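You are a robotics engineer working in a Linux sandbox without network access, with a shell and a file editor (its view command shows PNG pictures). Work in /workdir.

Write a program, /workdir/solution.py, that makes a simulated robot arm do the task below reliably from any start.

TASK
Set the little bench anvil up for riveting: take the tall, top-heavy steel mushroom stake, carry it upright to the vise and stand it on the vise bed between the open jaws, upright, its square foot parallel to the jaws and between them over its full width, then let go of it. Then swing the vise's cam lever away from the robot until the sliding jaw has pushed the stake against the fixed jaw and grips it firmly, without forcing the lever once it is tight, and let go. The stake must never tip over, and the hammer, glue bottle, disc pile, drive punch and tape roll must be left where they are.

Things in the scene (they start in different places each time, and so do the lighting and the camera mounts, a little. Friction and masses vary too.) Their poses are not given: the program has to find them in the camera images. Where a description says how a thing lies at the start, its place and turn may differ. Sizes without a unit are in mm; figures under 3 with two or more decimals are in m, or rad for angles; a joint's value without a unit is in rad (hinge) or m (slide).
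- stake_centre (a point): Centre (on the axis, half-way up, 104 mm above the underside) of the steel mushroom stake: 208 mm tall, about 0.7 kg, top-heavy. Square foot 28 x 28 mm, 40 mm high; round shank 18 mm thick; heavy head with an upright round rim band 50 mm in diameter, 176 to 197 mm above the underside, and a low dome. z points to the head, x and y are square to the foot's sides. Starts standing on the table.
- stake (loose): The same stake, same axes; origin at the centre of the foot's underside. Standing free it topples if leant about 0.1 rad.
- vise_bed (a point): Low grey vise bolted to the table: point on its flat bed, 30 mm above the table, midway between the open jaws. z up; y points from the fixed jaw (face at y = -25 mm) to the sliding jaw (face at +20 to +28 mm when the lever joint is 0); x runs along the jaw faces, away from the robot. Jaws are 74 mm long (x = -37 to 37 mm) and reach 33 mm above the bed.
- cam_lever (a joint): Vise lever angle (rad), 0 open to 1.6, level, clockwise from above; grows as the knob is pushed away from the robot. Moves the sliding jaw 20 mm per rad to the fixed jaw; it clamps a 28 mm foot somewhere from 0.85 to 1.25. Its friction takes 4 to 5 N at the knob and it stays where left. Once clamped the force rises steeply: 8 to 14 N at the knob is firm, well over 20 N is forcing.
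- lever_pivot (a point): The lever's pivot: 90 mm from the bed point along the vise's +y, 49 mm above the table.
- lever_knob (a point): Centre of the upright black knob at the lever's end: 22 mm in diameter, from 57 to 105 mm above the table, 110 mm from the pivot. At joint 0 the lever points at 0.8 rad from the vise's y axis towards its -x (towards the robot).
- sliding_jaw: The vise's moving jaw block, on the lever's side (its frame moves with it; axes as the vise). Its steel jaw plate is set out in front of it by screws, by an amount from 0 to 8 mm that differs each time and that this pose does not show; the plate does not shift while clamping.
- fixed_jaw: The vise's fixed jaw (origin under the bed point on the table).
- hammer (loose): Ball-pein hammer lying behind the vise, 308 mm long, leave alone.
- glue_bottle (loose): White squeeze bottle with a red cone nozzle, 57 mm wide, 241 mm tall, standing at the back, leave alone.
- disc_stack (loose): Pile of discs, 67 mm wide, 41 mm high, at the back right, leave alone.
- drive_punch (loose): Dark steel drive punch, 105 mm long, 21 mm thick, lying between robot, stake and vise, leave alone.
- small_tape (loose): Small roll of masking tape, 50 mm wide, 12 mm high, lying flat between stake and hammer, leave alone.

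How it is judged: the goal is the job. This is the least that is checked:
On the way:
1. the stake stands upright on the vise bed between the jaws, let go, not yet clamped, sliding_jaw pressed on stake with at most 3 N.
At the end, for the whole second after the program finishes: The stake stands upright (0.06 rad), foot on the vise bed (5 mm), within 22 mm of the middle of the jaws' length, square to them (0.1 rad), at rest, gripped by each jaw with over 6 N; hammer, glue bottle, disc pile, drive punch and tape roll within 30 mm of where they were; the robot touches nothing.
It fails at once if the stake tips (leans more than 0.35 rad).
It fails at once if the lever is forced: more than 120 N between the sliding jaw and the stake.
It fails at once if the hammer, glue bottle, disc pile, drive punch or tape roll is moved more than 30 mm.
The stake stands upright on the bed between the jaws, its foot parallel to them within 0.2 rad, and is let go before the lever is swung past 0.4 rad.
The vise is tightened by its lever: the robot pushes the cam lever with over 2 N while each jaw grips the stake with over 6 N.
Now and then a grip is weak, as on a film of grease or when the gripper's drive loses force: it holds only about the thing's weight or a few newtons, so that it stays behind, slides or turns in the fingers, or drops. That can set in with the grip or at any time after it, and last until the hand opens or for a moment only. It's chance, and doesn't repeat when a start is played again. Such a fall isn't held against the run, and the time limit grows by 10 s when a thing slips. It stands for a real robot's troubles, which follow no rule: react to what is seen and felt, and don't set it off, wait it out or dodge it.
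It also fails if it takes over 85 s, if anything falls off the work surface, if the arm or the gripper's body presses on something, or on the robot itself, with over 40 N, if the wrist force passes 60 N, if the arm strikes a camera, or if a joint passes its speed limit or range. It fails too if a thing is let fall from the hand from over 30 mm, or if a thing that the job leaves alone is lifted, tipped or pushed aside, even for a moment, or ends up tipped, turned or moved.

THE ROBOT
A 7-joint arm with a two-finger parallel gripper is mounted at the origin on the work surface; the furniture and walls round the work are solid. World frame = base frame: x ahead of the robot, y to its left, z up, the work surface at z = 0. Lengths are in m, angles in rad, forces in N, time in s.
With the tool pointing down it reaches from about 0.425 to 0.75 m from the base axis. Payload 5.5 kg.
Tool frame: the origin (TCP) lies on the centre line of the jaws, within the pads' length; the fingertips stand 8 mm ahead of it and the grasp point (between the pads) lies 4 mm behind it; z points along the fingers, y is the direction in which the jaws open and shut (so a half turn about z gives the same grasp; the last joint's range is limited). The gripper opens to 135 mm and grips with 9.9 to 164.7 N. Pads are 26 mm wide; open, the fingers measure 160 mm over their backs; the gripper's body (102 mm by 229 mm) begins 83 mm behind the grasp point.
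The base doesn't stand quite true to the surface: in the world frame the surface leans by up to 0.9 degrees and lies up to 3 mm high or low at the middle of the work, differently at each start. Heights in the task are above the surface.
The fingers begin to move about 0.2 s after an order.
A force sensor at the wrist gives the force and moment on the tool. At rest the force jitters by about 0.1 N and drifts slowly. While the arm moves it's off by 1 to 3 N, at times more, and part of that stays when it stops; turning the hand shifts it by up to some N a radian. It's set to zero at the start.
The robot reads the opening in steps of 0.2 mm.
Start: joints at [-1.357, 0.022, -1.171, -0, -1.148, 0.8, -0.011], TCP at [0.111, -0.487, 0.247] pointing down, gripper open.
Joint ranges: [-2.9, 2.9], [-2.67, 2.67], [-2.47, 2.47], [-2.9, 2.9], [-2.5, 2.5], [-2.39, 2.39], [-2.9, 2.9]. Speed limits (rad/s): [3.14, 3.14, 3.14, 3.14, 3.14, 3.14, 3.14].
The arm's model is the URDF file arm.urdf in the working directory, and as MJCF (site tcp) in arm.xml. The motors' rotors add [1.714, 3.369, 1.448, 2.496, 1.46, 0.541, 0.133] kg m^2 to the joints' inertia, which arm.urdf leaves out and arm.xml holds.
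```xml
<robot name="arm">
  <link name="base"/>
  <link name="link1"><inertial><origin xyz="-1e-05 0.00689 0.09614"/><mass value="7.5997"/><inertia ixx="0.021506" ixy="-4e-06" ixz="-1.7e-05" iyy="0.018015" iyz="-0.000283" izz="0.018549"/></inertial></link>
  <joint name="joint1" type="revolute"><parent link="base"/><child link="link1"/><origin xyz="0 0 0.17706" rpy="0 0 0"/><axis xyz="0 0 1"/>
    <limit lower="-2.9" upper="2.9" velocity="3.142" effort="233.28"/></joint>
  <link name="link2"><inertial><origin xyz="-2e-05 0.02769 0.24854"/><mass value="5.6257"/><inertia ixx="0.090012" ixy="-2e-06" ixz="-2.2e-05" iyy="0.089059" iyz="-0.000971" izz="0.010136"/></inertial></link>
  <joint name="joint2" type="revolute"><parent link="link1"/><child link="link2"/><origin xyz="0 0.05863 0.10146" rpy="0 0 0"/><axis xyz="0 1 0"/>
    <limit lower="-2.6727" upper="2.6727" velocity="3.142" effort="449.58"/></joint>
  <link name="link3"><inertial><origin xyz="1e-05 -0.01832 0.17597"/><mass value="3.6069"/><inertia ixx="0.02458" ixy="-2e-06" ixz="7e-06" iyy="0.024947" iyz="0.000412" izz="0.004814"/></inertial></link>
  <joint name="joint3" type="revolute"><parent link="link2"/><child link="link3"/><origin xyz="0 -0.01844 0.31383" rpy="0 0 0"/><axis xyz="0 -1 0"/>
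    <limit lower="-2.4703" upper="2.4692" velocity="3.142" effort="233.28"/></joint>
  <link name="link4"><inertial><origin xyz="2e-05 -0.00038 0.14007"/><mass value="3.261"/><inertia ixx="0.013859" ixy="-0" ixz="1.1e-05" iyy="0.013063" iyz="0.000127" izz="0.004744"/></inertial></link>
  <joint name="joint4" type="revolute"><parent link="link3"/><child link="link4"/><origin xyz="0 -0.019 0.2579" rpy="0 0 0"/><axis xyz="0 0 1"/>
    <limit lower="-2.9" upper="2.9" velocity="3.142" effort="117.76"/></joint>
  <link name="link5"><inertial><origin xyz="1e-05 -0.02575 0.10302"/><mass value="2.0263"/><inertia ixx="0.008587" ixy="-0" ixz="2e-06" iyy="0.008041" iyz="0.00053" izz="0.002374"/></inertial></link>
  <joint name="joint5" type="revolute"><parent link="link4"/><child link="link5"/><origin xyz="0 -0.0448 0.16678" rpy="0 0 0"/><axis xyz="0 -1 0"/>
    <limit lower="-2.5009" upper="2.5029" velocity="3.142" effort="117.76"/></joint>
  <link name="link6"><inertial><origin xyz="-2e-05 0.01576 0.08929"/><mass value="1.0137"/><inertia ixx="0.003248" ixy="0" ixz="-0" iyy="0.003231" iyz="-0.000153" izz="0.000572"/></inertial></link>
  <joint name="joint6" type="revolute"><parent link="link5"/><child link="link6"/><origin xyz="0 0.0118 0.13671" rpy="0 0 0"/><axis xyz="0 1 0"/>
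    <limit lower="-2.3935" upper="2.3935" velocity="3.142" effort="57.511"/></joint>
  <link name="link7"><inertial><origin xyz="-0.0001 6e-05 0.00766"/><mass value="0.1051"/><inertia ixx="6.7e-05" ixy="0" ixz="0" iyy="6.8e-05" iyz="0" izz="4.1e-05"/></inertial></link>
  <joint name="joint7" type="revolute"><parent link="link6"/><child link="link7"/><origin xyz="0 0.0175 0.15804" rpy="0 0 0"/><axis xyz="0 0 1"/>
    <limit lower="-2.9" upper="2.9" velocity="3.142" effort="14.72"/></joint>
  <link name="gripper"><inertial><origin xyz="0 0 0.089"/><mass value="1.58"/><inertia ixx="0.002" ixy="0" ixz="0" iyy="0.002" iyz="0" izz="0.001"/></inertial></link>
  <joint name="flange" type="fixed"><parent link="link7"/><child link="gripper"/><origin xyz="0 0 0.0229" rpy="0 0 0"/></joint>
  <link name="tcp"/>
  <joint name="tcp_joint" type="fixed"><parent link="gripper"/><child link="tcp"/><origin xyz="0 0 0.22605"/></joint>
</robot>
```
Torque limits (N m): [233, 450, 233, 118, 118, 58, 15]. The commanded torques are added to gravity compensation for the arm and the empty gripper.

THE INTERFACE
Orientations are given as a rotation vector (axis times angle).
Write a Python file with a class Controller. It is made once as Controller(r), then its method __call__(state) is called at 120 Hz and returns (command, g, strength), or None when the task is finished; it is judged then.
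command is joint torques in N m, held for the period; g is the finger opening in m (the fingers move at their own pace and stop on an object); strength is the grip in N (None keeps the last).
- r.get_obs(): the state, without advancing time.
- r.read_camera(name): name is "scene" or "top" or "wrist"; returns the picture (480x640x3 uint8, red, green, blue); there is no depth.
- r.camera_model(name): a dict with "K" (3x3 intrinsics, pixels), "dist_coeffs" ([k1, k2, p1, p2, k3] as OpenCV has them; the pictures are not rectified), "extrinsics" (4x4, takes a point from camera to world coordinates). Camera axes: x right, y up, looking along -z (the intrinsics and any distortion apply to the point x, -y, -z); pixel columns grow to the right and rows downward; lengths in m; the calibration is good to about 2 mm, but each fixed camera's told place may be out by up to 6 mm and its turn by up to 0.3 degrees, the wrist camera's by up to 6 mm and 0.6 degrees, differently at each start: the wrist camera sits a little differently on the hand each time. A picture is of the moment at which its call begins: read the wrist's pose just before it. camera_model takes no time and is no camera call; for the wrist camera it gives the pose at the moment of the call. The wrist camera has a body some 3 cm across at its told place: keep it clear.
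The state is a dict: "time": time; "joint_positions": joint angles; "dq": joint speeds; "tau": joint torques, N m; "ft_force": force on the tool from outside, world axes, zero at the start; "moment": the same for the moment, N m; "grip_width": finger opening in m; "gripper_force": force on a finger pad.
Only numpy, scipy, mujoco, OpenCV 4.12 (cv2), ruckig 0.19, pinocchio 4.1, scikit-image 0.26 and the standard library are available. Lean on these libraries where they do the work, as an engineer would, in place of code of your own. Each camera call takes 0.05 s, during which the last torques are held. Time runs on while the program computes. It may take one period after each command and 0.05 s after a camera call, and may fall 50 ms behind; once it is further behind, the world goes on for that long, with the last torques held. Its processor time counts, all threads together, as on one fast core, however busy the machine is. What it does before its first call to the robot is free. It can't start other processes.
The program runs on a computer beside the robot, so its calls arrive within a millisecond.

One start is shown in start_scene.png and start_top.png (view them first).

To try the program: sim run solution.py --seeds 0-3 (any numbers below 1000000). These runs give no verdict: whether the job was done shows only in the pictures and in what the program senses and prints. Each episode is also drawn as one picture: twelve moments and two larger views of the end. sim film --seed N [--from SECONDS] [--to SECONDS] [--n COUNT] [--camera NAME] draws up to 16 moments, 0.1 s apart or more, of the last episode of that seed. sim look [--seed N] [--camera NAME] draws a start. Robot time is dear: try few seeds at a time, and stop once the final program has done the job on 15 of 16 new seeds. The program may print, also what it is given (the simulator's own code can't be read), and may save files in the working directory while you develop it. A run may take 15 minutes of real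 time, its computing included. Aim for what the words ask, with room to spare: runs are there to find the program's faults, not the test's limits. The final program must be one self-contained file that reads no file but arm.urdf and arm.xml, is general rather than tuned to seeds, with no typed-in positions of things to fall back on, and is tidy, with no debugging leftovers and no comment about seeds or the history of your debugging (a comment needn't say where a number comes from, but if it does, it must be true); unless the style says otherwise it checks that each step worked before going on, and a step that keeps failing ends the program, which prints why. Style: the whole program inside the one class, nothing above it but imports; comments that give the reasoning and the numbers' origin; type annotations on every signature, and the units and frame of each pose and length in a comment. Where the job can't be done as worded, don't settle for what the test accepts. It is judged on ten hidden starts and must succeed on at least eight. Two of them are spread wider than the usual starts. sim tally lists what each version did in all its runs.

View /workdir/start_scene.png

View /workdir/start_top.png

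```bash
cd /workdir; ls -la; cat arm.xml; sim --help; nproc; python -V
```

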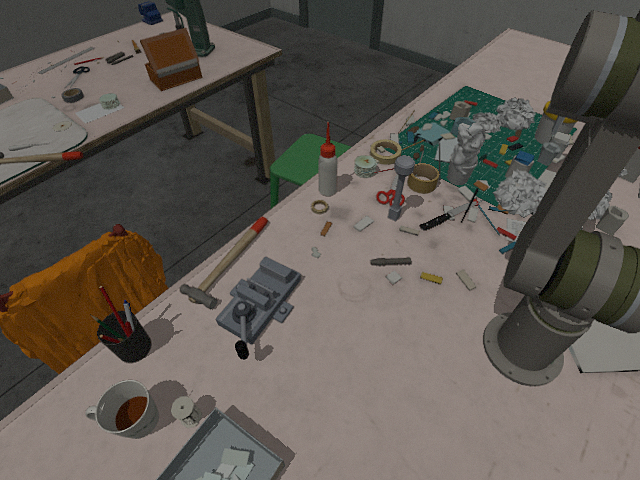

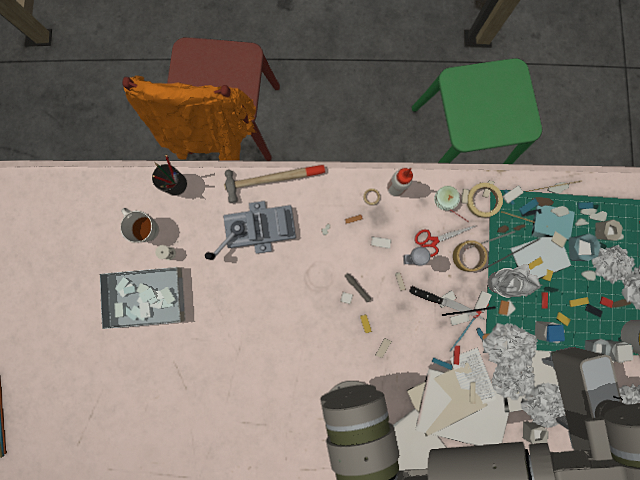

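```text
total 992
drwxr-xr-x  3 agent agent   4096 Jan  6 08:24 .
drwxr-xr-x 23 root  root    4096 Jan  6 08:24 ..
-rw-r--r--  1 agent agent   3487 Jan  1  1970 arm.urdf
-rw-r--r--  1 agent agent   2418 Jan  1  1970 arm.xml
drwxr-xr-x  2 agent agent   4096 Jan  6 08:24 pics
-rw-r--r--  1 agent agent 552788 Jan  1  1970 start_scene.png
-rw-r--r--  1 agent agent 442331 Jan  1  1970 start_top.png
<mujoco model="arm">
  <compiler angle="radian" eulerseq="XYZ"/>
  <worldbody>
    <body name="link1" pos="0 0 0.17706" euler="0 0 0">
      <joint name="joint1" axis="0 0 1" range="-2.9 2.9" armature="1.71"/>
      <inertial pos="-1e-05 0.00689 0.09614" mass="7.5997" fullinertia="0.021506 0.018015 0.018549 -4e-06 -1.7e-05 -0.000283"/>
      <body name="link2" pos="0 0.05863 0.10146" euler="0 0 0">
        <joint name="joint2" axis="0 1 0" range="-2.6727 2.6727" armature="3.37"/>
        <inertial pos="-2e-05 0.02769 0.24854" mass="5.6257" fullinertia="0.090012 0.089059 0.010136 -2e-06 -2.2e-05 -0.000971"/>
        <body name="link3" pos="0 -0.01844 0.31383" euler="0 0 0">
          <joint name="joint3" axis="0 -1 0" range="-2.4703 2.4692" armature="1.45"/>
          <inertial pos="1e-05 -0.01832 0.17597" mass="3.6069" fullinertia="0.02458 0.024947 0.004814 -2e-06 7e-06 0.000412"/>
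          <body name="link4" pos="0 -0.019 0.2579" euler="0 0 0">
            <joint name="joint4" axis="0 0 1" range="-2.9 2.9" armature="2.5"/>
            <inertial pos="2e-05 -0.00038 0.14007" mass="3.261" fullinertia="0.013859 0.013063 0.004744 -0 1.1e-05 0.000127"/>
            <body name="link5" pos="0 -0.0448 0.16678" euler="0 0 0">
              <joint name="joint5" axis="0 -1 0" range="-2.5009 2.5029" armature="1.46"/>
              <inertial pos="1e-05 -0.02575 0.10302" mass="2.0263" fullinertia="0.008587 0.008041 0.002374 -0 2e-06 0.00053"/>
              <body name="link6" pos="0 0.0118 0.13671" euler="0 0 0">
                <joint name="joint6" axis="0 1 0" range="-2.3935 2.3935" armature="0.541"/>
                <inertial pos="-2e-05 0.01576 0.08929" mass="1.0137" fullinertia="0.003248 0.003231 0.000572 0 -0 -0.000153"/>
                <body name="link7" pos="0 0.0175 0.15804" euler="0 0 0">
                  <joint name="joint7" axis="0 0 1" range="-2.9 2.9" armature="0.133"/>
                  <inertial pos="-0.0001 6e-05 0.00766" mass="0.1051" fullinertia="6.7e-05 6.8e-05 4.1e-05 0 0 0"/>
                  <body name="gripper" pos="0 0 0.0229" euler="0 0 0">
                    <inertial pos="0 0 0.089" mass="1.58" diaginertia="0.002 0.002 0.001"/>
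                    <site name="tcp" pos="0 0 0.22605"/>
                  </body>
                </body>
              </body>
            </body>
          </body>
        </body>
      </body>
    </body>
  </worldbody>
</mujoco>usage: sim [-h] {run,look,film,tally} ...

positional arguments:
  {run,look,film,tally}

options:
  -h, --help            show this help message and exit
4
Python 3.13.15
```

```bash
cd /workdir; for c in run look film tally; do sim $c --help; done; ls pics; sim tally; sim look --seed 1; sim look --seed 1 --camera wrist; python -c "import matplotlib, PIL; print('ok')"
```

```text
usage: sim run [-h] [--seeds SEEDS] [--film] program

positional arguments:
  program

options:
  -h, --help     show this help message and exit
  --seeds SEEDS
  --film
usage: sim look [-h] [--seed SEED] [--camera CAMERA]

options:
  -h, --help       show this help message and exit
  --seed SEED
  --camera CAMERA
usage: sim film [-h] [--seed SEED] [--from START] [--to STOP] [--n N]
                [--camera CAMERA]

options:
  -h, --help       show this help message and exit
  --seed SEED
  --from START
  --to STOP
  --n N
  --camera CAMERA
usage: sim tally [-h] [program]

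positional arguments:
  program

options:
  -h, --help  show this help message and exit
no runs yet
picture: /workdir/pics/look_1.png
picture: /workdir/pics/look_2.png
Traceback (most recent call last):
  File "<string>", line 1, in <module>
    import matplotlib, PIL; print('ok')
    ^^^^^^^^^^^^^^^^^^^^^^
ModuleNotFoundError: No module named 'matplotlib'
```

View /workdir/pics/look_1.png

View /workdir/pics/look_2.png

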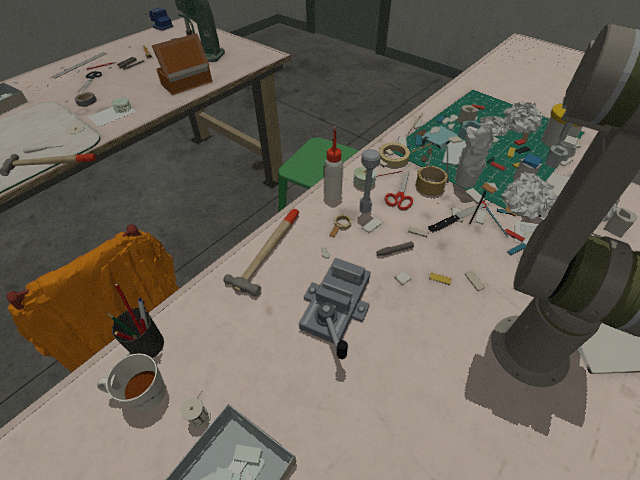

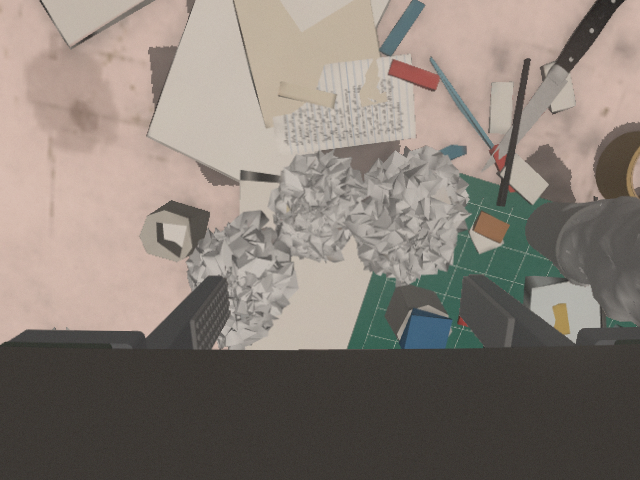

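```bash
cd /workdir; mkdir -p d; cat > probe.py <<'E'
import numpy as np, cv2, pickle, time, os
class Controller:
    def __init__(s,r):
        s.r=r
        o=r.get_obs(); print(o)
        d={'obs':o}
        for n in ('scene','top','wrist'):
            d[n]=(r.camera_model(n),r.read_camera(n))
        np.set_printoptions(precision=4,suppress=True)
        for n in ('scene','top','wrist'): print(n,d[n][0])
        k=len([f for f in os.listdir('d') if f.startswith('p')])
        pickle.dump(d,open(f'd/p{k}.pkl','wb'))
    def __call__(s,st): return None
E
time sim run probe.py --seeds 0-1; ls d pics
```

```text
seed 0: ran (1.45 s)
  peaks (forces smoothed over 0.04 s; joint_speed as a share of its limit): {'wrist_N': 0.1, 'joint_speed': 0.0}
  printed:
    {'time': 0.0, 'joint_positions': array([-1.35742684e+00,  2.29622342e-02, -1.17151105e+00,  8.49219144e-05,
           -1.14815353e+00,  8.00130717e-01, -1.13464953e-02]), 'dq': array([-7.90728257e-04, -3.27558207e-04, -6.52925068e-04, -2.56667147e-05,
            3.71743643e-04,  1.21095223e-03,  1.20162257e-04]), 'tau': array([-1.17346291e-01, -3.99974365e+01,  3.96067857e+01, -1.71768901e+00,
            4.15059685e+00, -5.89177275e-02,  1.87850011e-02]), 'ft_force': array([0., 0., 0.]), 'moment': array([-0.00402631, -0.00260437, -0.00605621]), 'gripper_force': 0.0, 'grip_width': 0.135176}
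    scene {'K': array([[376.6332,   0.    , 323.964 ],
           [  0.    , 376.6332, 240.2144],
           [  0.    ,   0.    ,   1.    ]]), 'dist_coeffs': array([-0.0431,  0.    ,  0.    ,  0.    ,  0.    ]), 'extrinsics': array([[-0.8056,  0.4371, -0.4   ,  0.1056],
           [-0.5921, -0.6189,  0.5161,  0.5485],
           [-0.022 ,  0.6526,  0.7574,  0.7869],
           [ 0.    ,  0.    ,  0.    ,  1.    ]])}
    top {'K': array([[475.4973,   0.    , 323.9552],
           [  0.    , 475.4973, 235.9364],
           [  0.    ,   0.    ,   1.    ]]), 'dist_coeffs': array([-0.0618,  0.    ,  0.    ,  0.    ,  0.    ]), 'extrinsics': array([[ 0.0027,  0.9949, -0.101 ,  0.3743],
           [-1.    ,  0.002 , -0.0068,  0.0943],
           [-0.0065,  0.101 ,  0.9949,  1.3993],
           [ 0.    ,  0.    ,  0.    ,  1.    ]])}
    wrist {'K': array([[357.915 ,   0.    , 323.845 ],
           [  0.    , 357.915 , 242.0795],
           [  0.    ,   0.    ,   1.    ]]), 'dist_coeffs': array([-0.0464,  0.    ,  0.    ,  0.    ,  0.    ]), 'extrinsics': array([[ 0.975 , -0.2143, -0.059 ,  0.0778],
           [ 0.2222,  0.9414,  0.2537, -0.4108],
           [ 0.0011, -0.2605,  0.9655,  0.4323],
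           [ 0.    ,  0.    ,  0.    ,  1.    ]])}
seed 1: ran (1.45 s)
  peaks (forces smoothed over 0.04 s; joint_speed as a share of its limit): {'wrist_N': 0.12, 'joint_speed': 0.0}
  printed:
    {'time': 0.0, 'joint_positions': array([-1.35740083e+00,  2.29949275e-02, -1.17155985e+00,  4.47298229e-05,
           -1.14814019e+00,  8.00219400e-01, -1.14143294e-02]), 'dq': array([-6.76993485e-04, -3.60972807e-05,  8.47740103e-04,  6.54800158e-04,
            4.69488659e-04,  6.15738236e-04,  3.45597045e-04]), 'tau': array([ 4.92460616e-01, -4.03068511e+01,  3.96474817e+01, -1.55839664e+00,
            4.10954494e+00, -1.74756273e-02,  1.81108134e-02]), 'ft_force': array([0., 0., 0.]), 'moment': array([ 0.00597633, -0.01367356,  0.00404546]), 'gripper_force': 0.0, 'grip_width': 0.135176}
    scene {'K': array([[376.6332,   0.    , 323.964 ],
           [  0.    , 376.6332, 240.2144],
           [  0.    ,   0.    ,   1.    ]]), 'dist_coeffs': array([-0.0431,  0.    ,  0.    ,  0.    ,  0.    ]), 'extrinsics': array([[-0.7669,  0.4889, -0.4158,  0.1313],
           [-0.6418, -0.5782,  0.5038,  0.5741],
           [ 0.0059,  0.6532,  0.7572,  0.787 ],
           [ 0.    ,  0.    ,  0.    ,  1.    ]])}
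    top {'K': array([[475.4973,   0.    , 323.9552],
           [  0.    , 475.4973, 235.9364],
           [  0.    ,   0.    ,   1.    ]]), 'dist_coeffs': array([-0.0618,  0.    ,  0.    ,  0.    ,  0.    ]), 'extrinsics': array([[-0.0192,  0.9977, -0.0644,  0.391 ],
           [-0.9998, -0.0188,  0.0074,  0.0964],
           [ 0.0062,  0.0645,  0.9979,  1.3933],
           [ 0.    ,  0.    ,  0.    ,  1.    ]])}
    wrist {'K': array([[357.915 ,   0.    , 323.845 ],
           [  0.    , 357.915 , 242.0795],
           [  0.    ,   0.    ,   1.    ]]), 'dist_coeffs': array([-0.0464,  0.    ,  0.    ,  0.    ,  0.    ]), 'extrinsics': array([[ 0.975 , -0.2143, -0.059 ,  0.0778],
           [ 0.2222,  0.9414,  0.2538, -0.4108],
           [ 0.0011, -0.2605,  0.9655,  0.4323],
           [ 0.    ,  0.    ,  0.    ,  1.    ]])}
2 run
d:
p0.pkl
p1.pkl

pics:
look_1.png
look_2.png

real	0m7.723s
user	0m0.037s
sys	0m0.000s
```

```bash
cd /workdir; sim run probe.py --seeds 2-13 | grep -c ran; cat > u.py <<'E'
import numpy as np, cv2, pickle, mujoco
np.set_printoptions(precision=4,suppress=True,linewidth=160)
def proj(cm,P):
    P=np.asarray(P,float).reshape(-1,3); T=cm['extrinsics']; p=(P-T[:3,3])@T[:3,:3]; x=p[:,0]/-p[:,2]; y=p[:,1]/p[:,2]
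    f=1+cm['dist_coeffs'][0]*(x*x+y*y); K=cm['K']
    return np.c_[K[0,0]*x*f+K[0,2],K[1,1]*y*f+K[1,2]]
def ray(cm,uv):
    n=cv2.undistortPoints(np.asarray(uv,float).reshape(-1,1,2),cm['K'],cm['dist_coeffs']).reshape(-1,2)
    return np.c_[n[:,0],-n[:,1],-np.ones(len(n))]@cm['extrinsics'][:3,:3].T
def back(cm,uv,z):
    d=ray(cm,uv); o=cm['extrinsics'][:3,3]; return o+d*((z-o[2])/d[:,2])[:,None]
def save(n,im): cv2.imwrite(n,im[...,::-1])
def grid(ims,c):
    ims=list(ims)
    while len(ims)%c: ims.append(ims[0]*0)
    return np.vstack([np.hstack(ims[i:i+c]) for i in range(0,len(ims),c)])
E
python -c "
from u import *
D=[pickle.load(open(f'd/p{k}.pkl','rb')) for k in range(14)]
save('a.png',grid([cv2.resize(d['top'][1][140:370,130:530],None,fx=1.5,fy=1.5,interpolation=cv2.INTER_CUBIC) for d in D[:12]],3))
save('b.png',grid([cv2.resize(d['scene'][1][110:400,150:550],None,fx=1.5,fy=1.5,interpolation=cv2.INTER_CUBIC) for d in D[:12]],3))
m=mujoco.MjModel.from_xml_path('arm.xml');dd=mujoco.MjData(m)
for d in D[:4]:
  dd.qpos[:]=d['obs']['joint_positions'];mujoco.mj_forward(m,dd)
  T=np.eye(4);T[:3,:3]=dd.site_xmat[0].reshape(3,3);T[:3,3]=dd.site_xpos[0]
  print(np.linalg.inv(T)@d['wrist'][0]['extrinsics'])
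print(T)
"
```

View /workdir/a.png

View /workdir/b.png

```text
12
[[-0.0007  0.9651  0.2618  0.0821]
 [ 1.      0.001  -0.0008 -0.0157]
 [-0.0011  0.2618 -0.9651 -0.1862]
 [ 0.      0.      0.      1.    ]]
[[-0.0006  0.9652  0.2616  0.0821]
 [ 1.      0.0009 -0.0008 -0.0157]
 [-0.001   0.2616 -0.9652 -0.1862]
 [ 0.      0.      0.      1.    ]]
[[-0.0007  0.9651  0.2617  0.0821]
 [ 1.      0.001  -0.0008 -0.0157]
 [-0.001   0.2617 -0.9651 -0.1862]
 [ 0.      0.      0.      1.    ]]
[[-0.0008  0.9652  0.2617  0.0821]
 [ 1.      0.0011 -0.0009 -0.0157]
 [-0.0011  0.2617 -0.9652 -0.1862]
 [ 0.      0.      0.      1.    ]]
[[-0.223   0.9748 -0.0002  0.1114]
 [ 0.9748  0.223   0.0012 -0.4871]
 [ 0.0012  0.     -1.      0.246 ]
 [ 0.      0.      0.      1.    ]]
```

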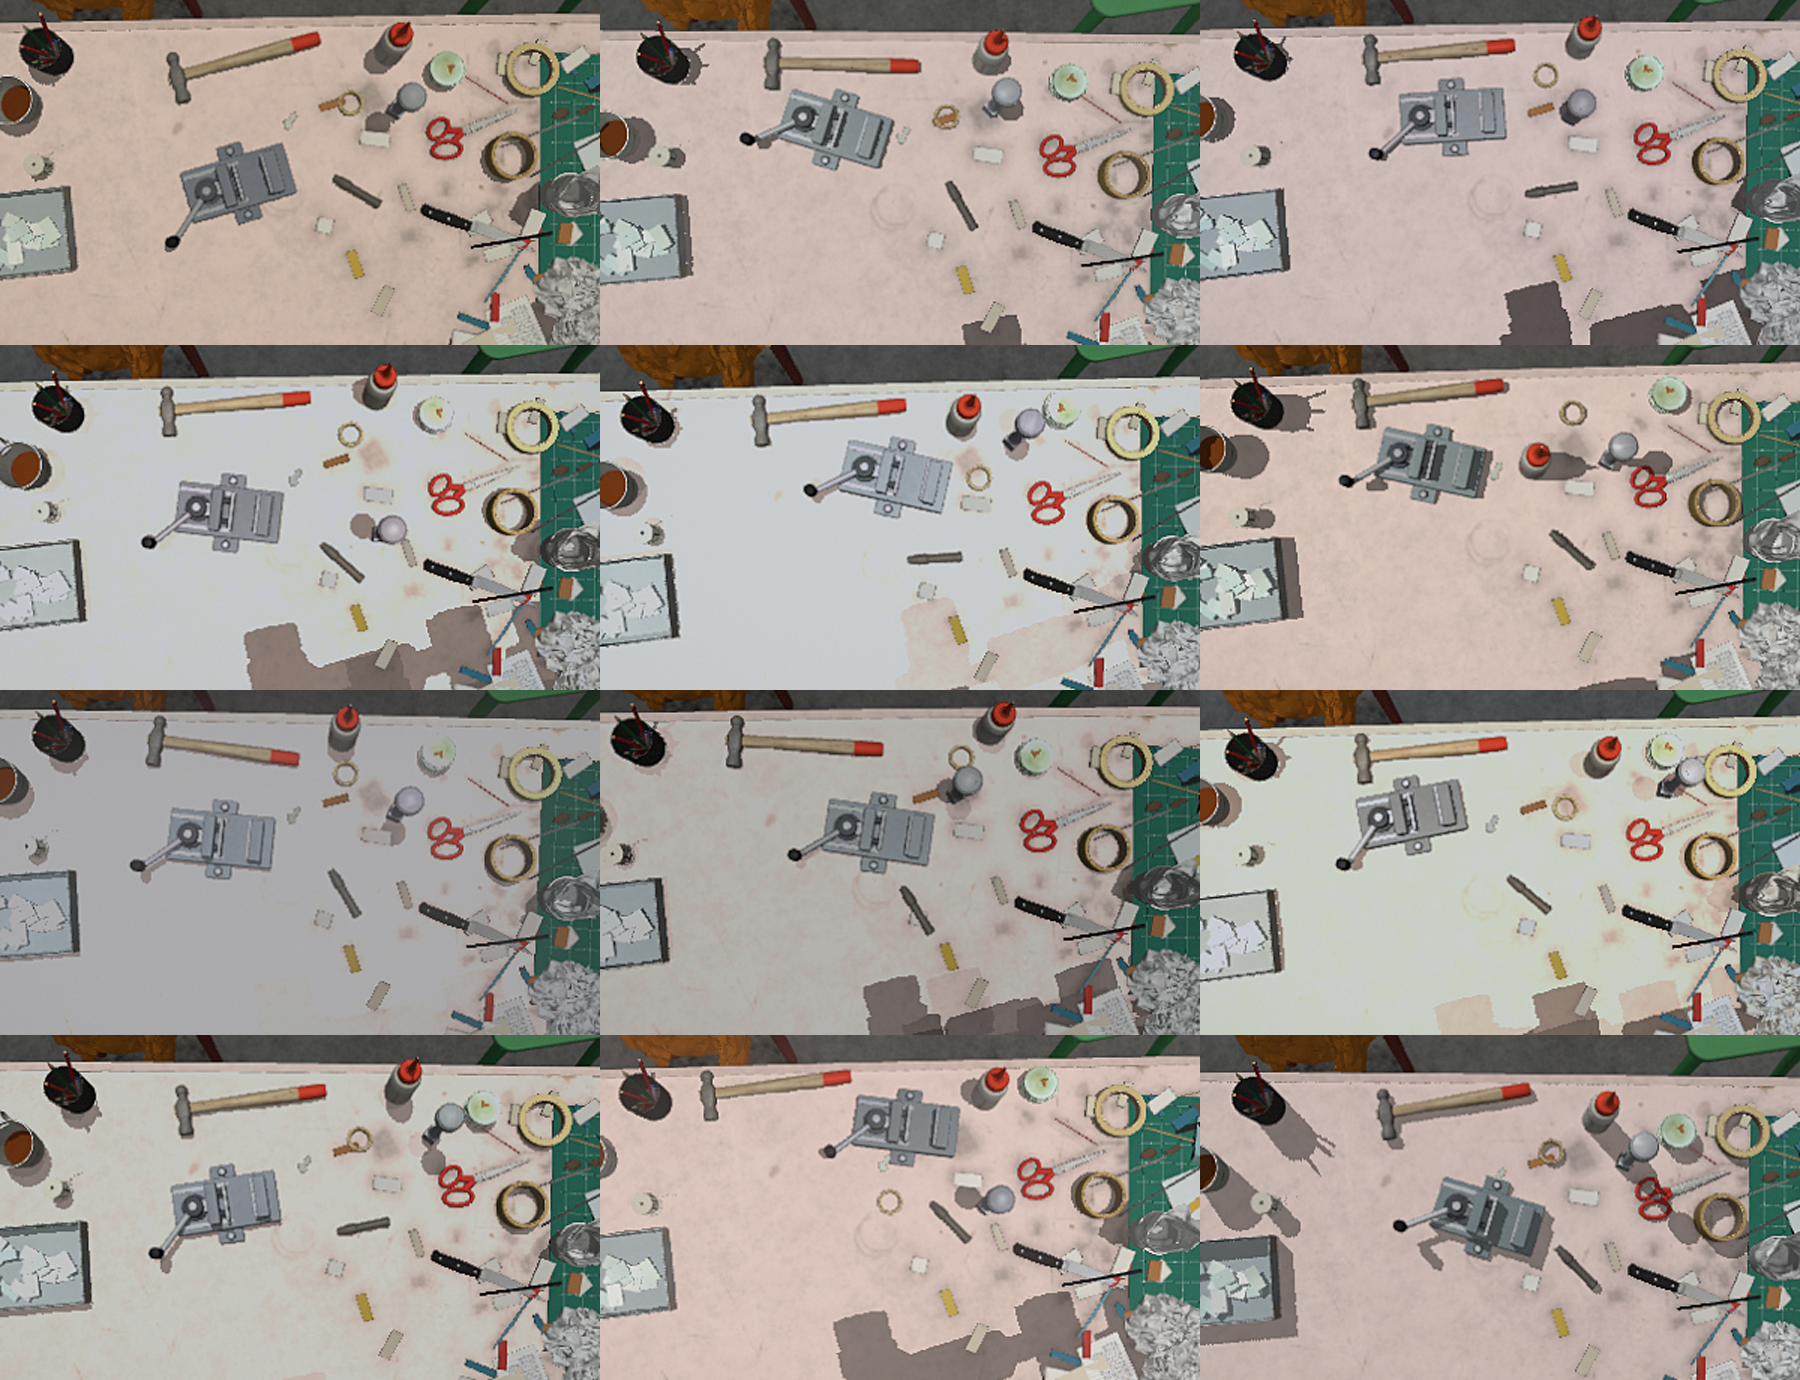

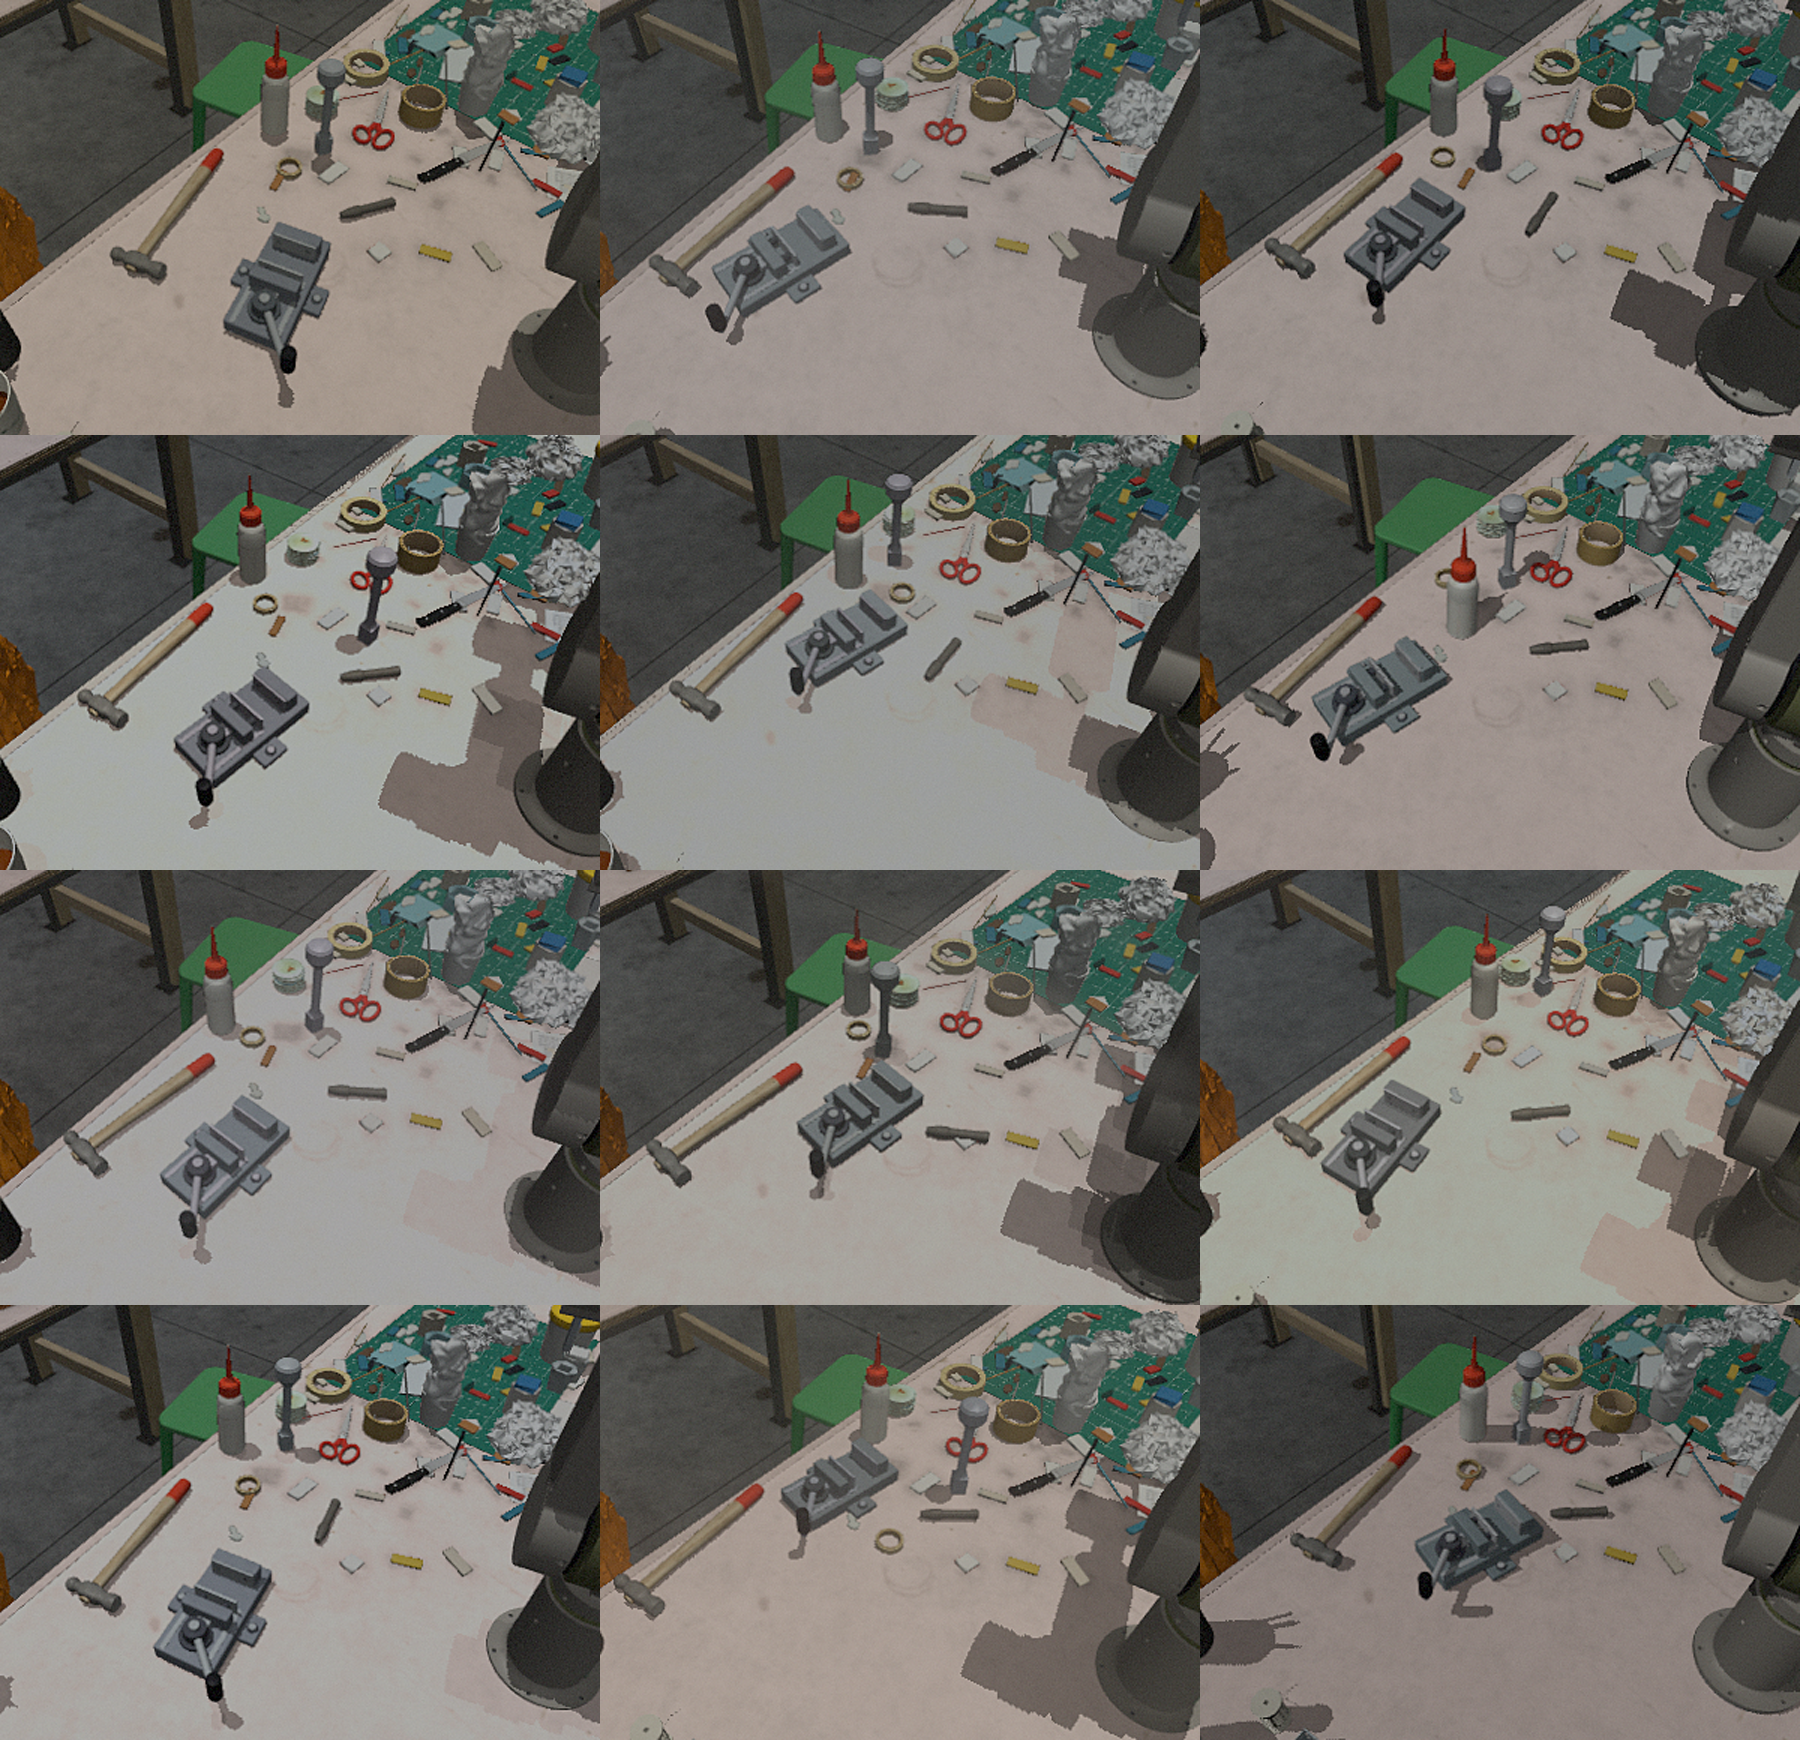

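```bash
cd /workdir; python -c "
from u import *
D=[pickle.load(open(f'd/p{k}.pkl','rb')) for k in range(14)]
for k,d in enumerate(D[:2]): print(d['top'][0]['extrinsics'][:3,3])
c=D[0]['top'][0]
f=lambda u,v,z: back(c,[[u/1.5+130,v/1.5+140]],z)
print(f(410,97,.2),f(255,178,.03),f(172,242,.1),f(400,35,.19))
"
cat > probe2.py <<'E'
import numpy as np, cv2, pickle, mujoco
from scipy.spatial.transform import Rotation as Rot
class Controller:
    def __init__(s,r):
        s.r=r; s.m=mujoco.MjModel.from_xml_path('arm.xml'); s.d=mujoco.MjData(s.m)
        s.st=r.get_obs(); s.q=s.st['joint_positions'].copy(); s.q0=s.q.copy(); s.v=np.zeros(7); s.a=np.zeros(7); s.I=np.zeros(7)
        s.g=.135; s.log=[]; s.pics=[]; s.gen=s.run()
    def fk(s,q):
        s.d.qpos[:]=q; mujoco.mj_kinematics(s.m,s.d); mujoco.mj_comPos(s.m,s.d)
        J=np.zeros((6,7)); mujoco.mj_jacSite(s.m,s.d,J[:3],J[3:],0)
        return s.d.site_xpos[0].copy(), s.d.site_xmat[0].reshape(3,3).copy(), J
    def ik(s,p,R,q):
        q=q.copy()
        for i in range(100):
            p0,R0,J=s.fk(q); e=np.r_[p-p0,Rot.from_matrix(R@R0.T).as_rotvec()]
            Jp=J.T@np.linalg.inv(J@J.T+1e-5*np.eye(6)); z=np.zeros(7); z[5]=q[4]*-0.7-q[5]; z[4]=0.7*z[5]
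            dq=Jp@e+(np.eye(7)-Jp@J)@z*.5; q+=dq/max(1,np.abs(dq).max()/.2)
        print(p,np.round(q,2),np.abs(e).max()); return q
    def go(s,p,yaw,T,tilt=0):
        R=(Rot.from_euler('z',yaw)*Rot.from_euler('y',np.pi+tilt)).as_matrix()
        q1=s.ik(np.array(p),R,s.q); q0=s.q.copy(); t0=s.st['time']
        while True:
            u=min(1,(s.st['time']-t0)/T); D=q1-q0
            s.q=q0+D*(10*u**3-15*u**4+6*u**5); s.v=D*(30*u*u-60*u**3+30*u**4)/T; s.a=D*(60*u-180*u*u+120*u**3)/T/T
            yield
            if s.st['time']-t0>T+.5: break
        s.snap(); yield
    def snap(s,n='wrist'):
        s.pics.append((n,s.r.camera_model(n),s.r.get_obs(),s.r.read_camera(n)))
    def run(s):
        s.snap('top'); yield
        s.snap('scene'); yield
        yield from s.go([.3,-.38,.36],-.9,1.5)
        S=np.array(STAKE); V=np.array(VISE)
        yield from s.go([S[0]-.08,S[1],.30],0,2)
        yield from s.go([S[0]-.03,S[1],.27],0,1,-.3)
        s.g=.07
        yield from s.go([S[0],S[1],.28],-1,1.5)
        yield from s.go([S[0],S[1],.28],1,2)
        yield from s.go([V[0],V[1],.28],0,2)
        s.g=.135
        yield from s.go([V[0],V[1]+.03,.125],0,1.5)
        yield from s.go([V[0],V[1]+.03,.125],1.5,2)
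        yield from s.go([V[0],V[1]+.03,.125],-1.5,3)
        yield from s.go([V[0]-.02,V[1]+.03,.14],0,2,-.5)
        s.g=0.03
        yield from s.go([.35,.35,.5],0,2,-.0)
        s.snap('scene'); yield
        pickle.dump((s.pics,s.log),open('d/c0.pkl','wb'))
    def __call__(s,st):
        s.st=st
        try: next(s.gen)
        except StopIteration: return None
        q,dq=st['joint_positions'],st['dq']; s.fk(q); mujoco.mj_crb(s.m,s.d); M=np.zeros((7,7)); mujoco.mj_fullM(s.m,s.d,M) if False else None
        e=s.q-q; w=25; s.I+=e/120
        acc=s.a+w*w*e+1.8*w*(s.v-dq)+w*w*4*s.I
        s.d.qvel[:]=s.v; s.m.opt.gravity[:]=0; s.d.qacc[:]=acc; mujoco.mj_inverse(s.m,s.d); tau=s.d.qfrc_inverse.copy()
        s.log.append(np.r_[st['time'],s.q,q,dq,tau,st['ft_force'],st['grip_width'],s.v])
        return tau,s.g,None
E
```

```text
[0.391  0.0964 1.3933]
[0.3743 0.0943 1.3993]
[[ 0.5436 -0.115   0.2   ]] [[0.415  0.1562 0.03  ]] [[0.3012 0.3048 0.1   ]] [[ 0.6522 -0.103   0.19  ]]
```

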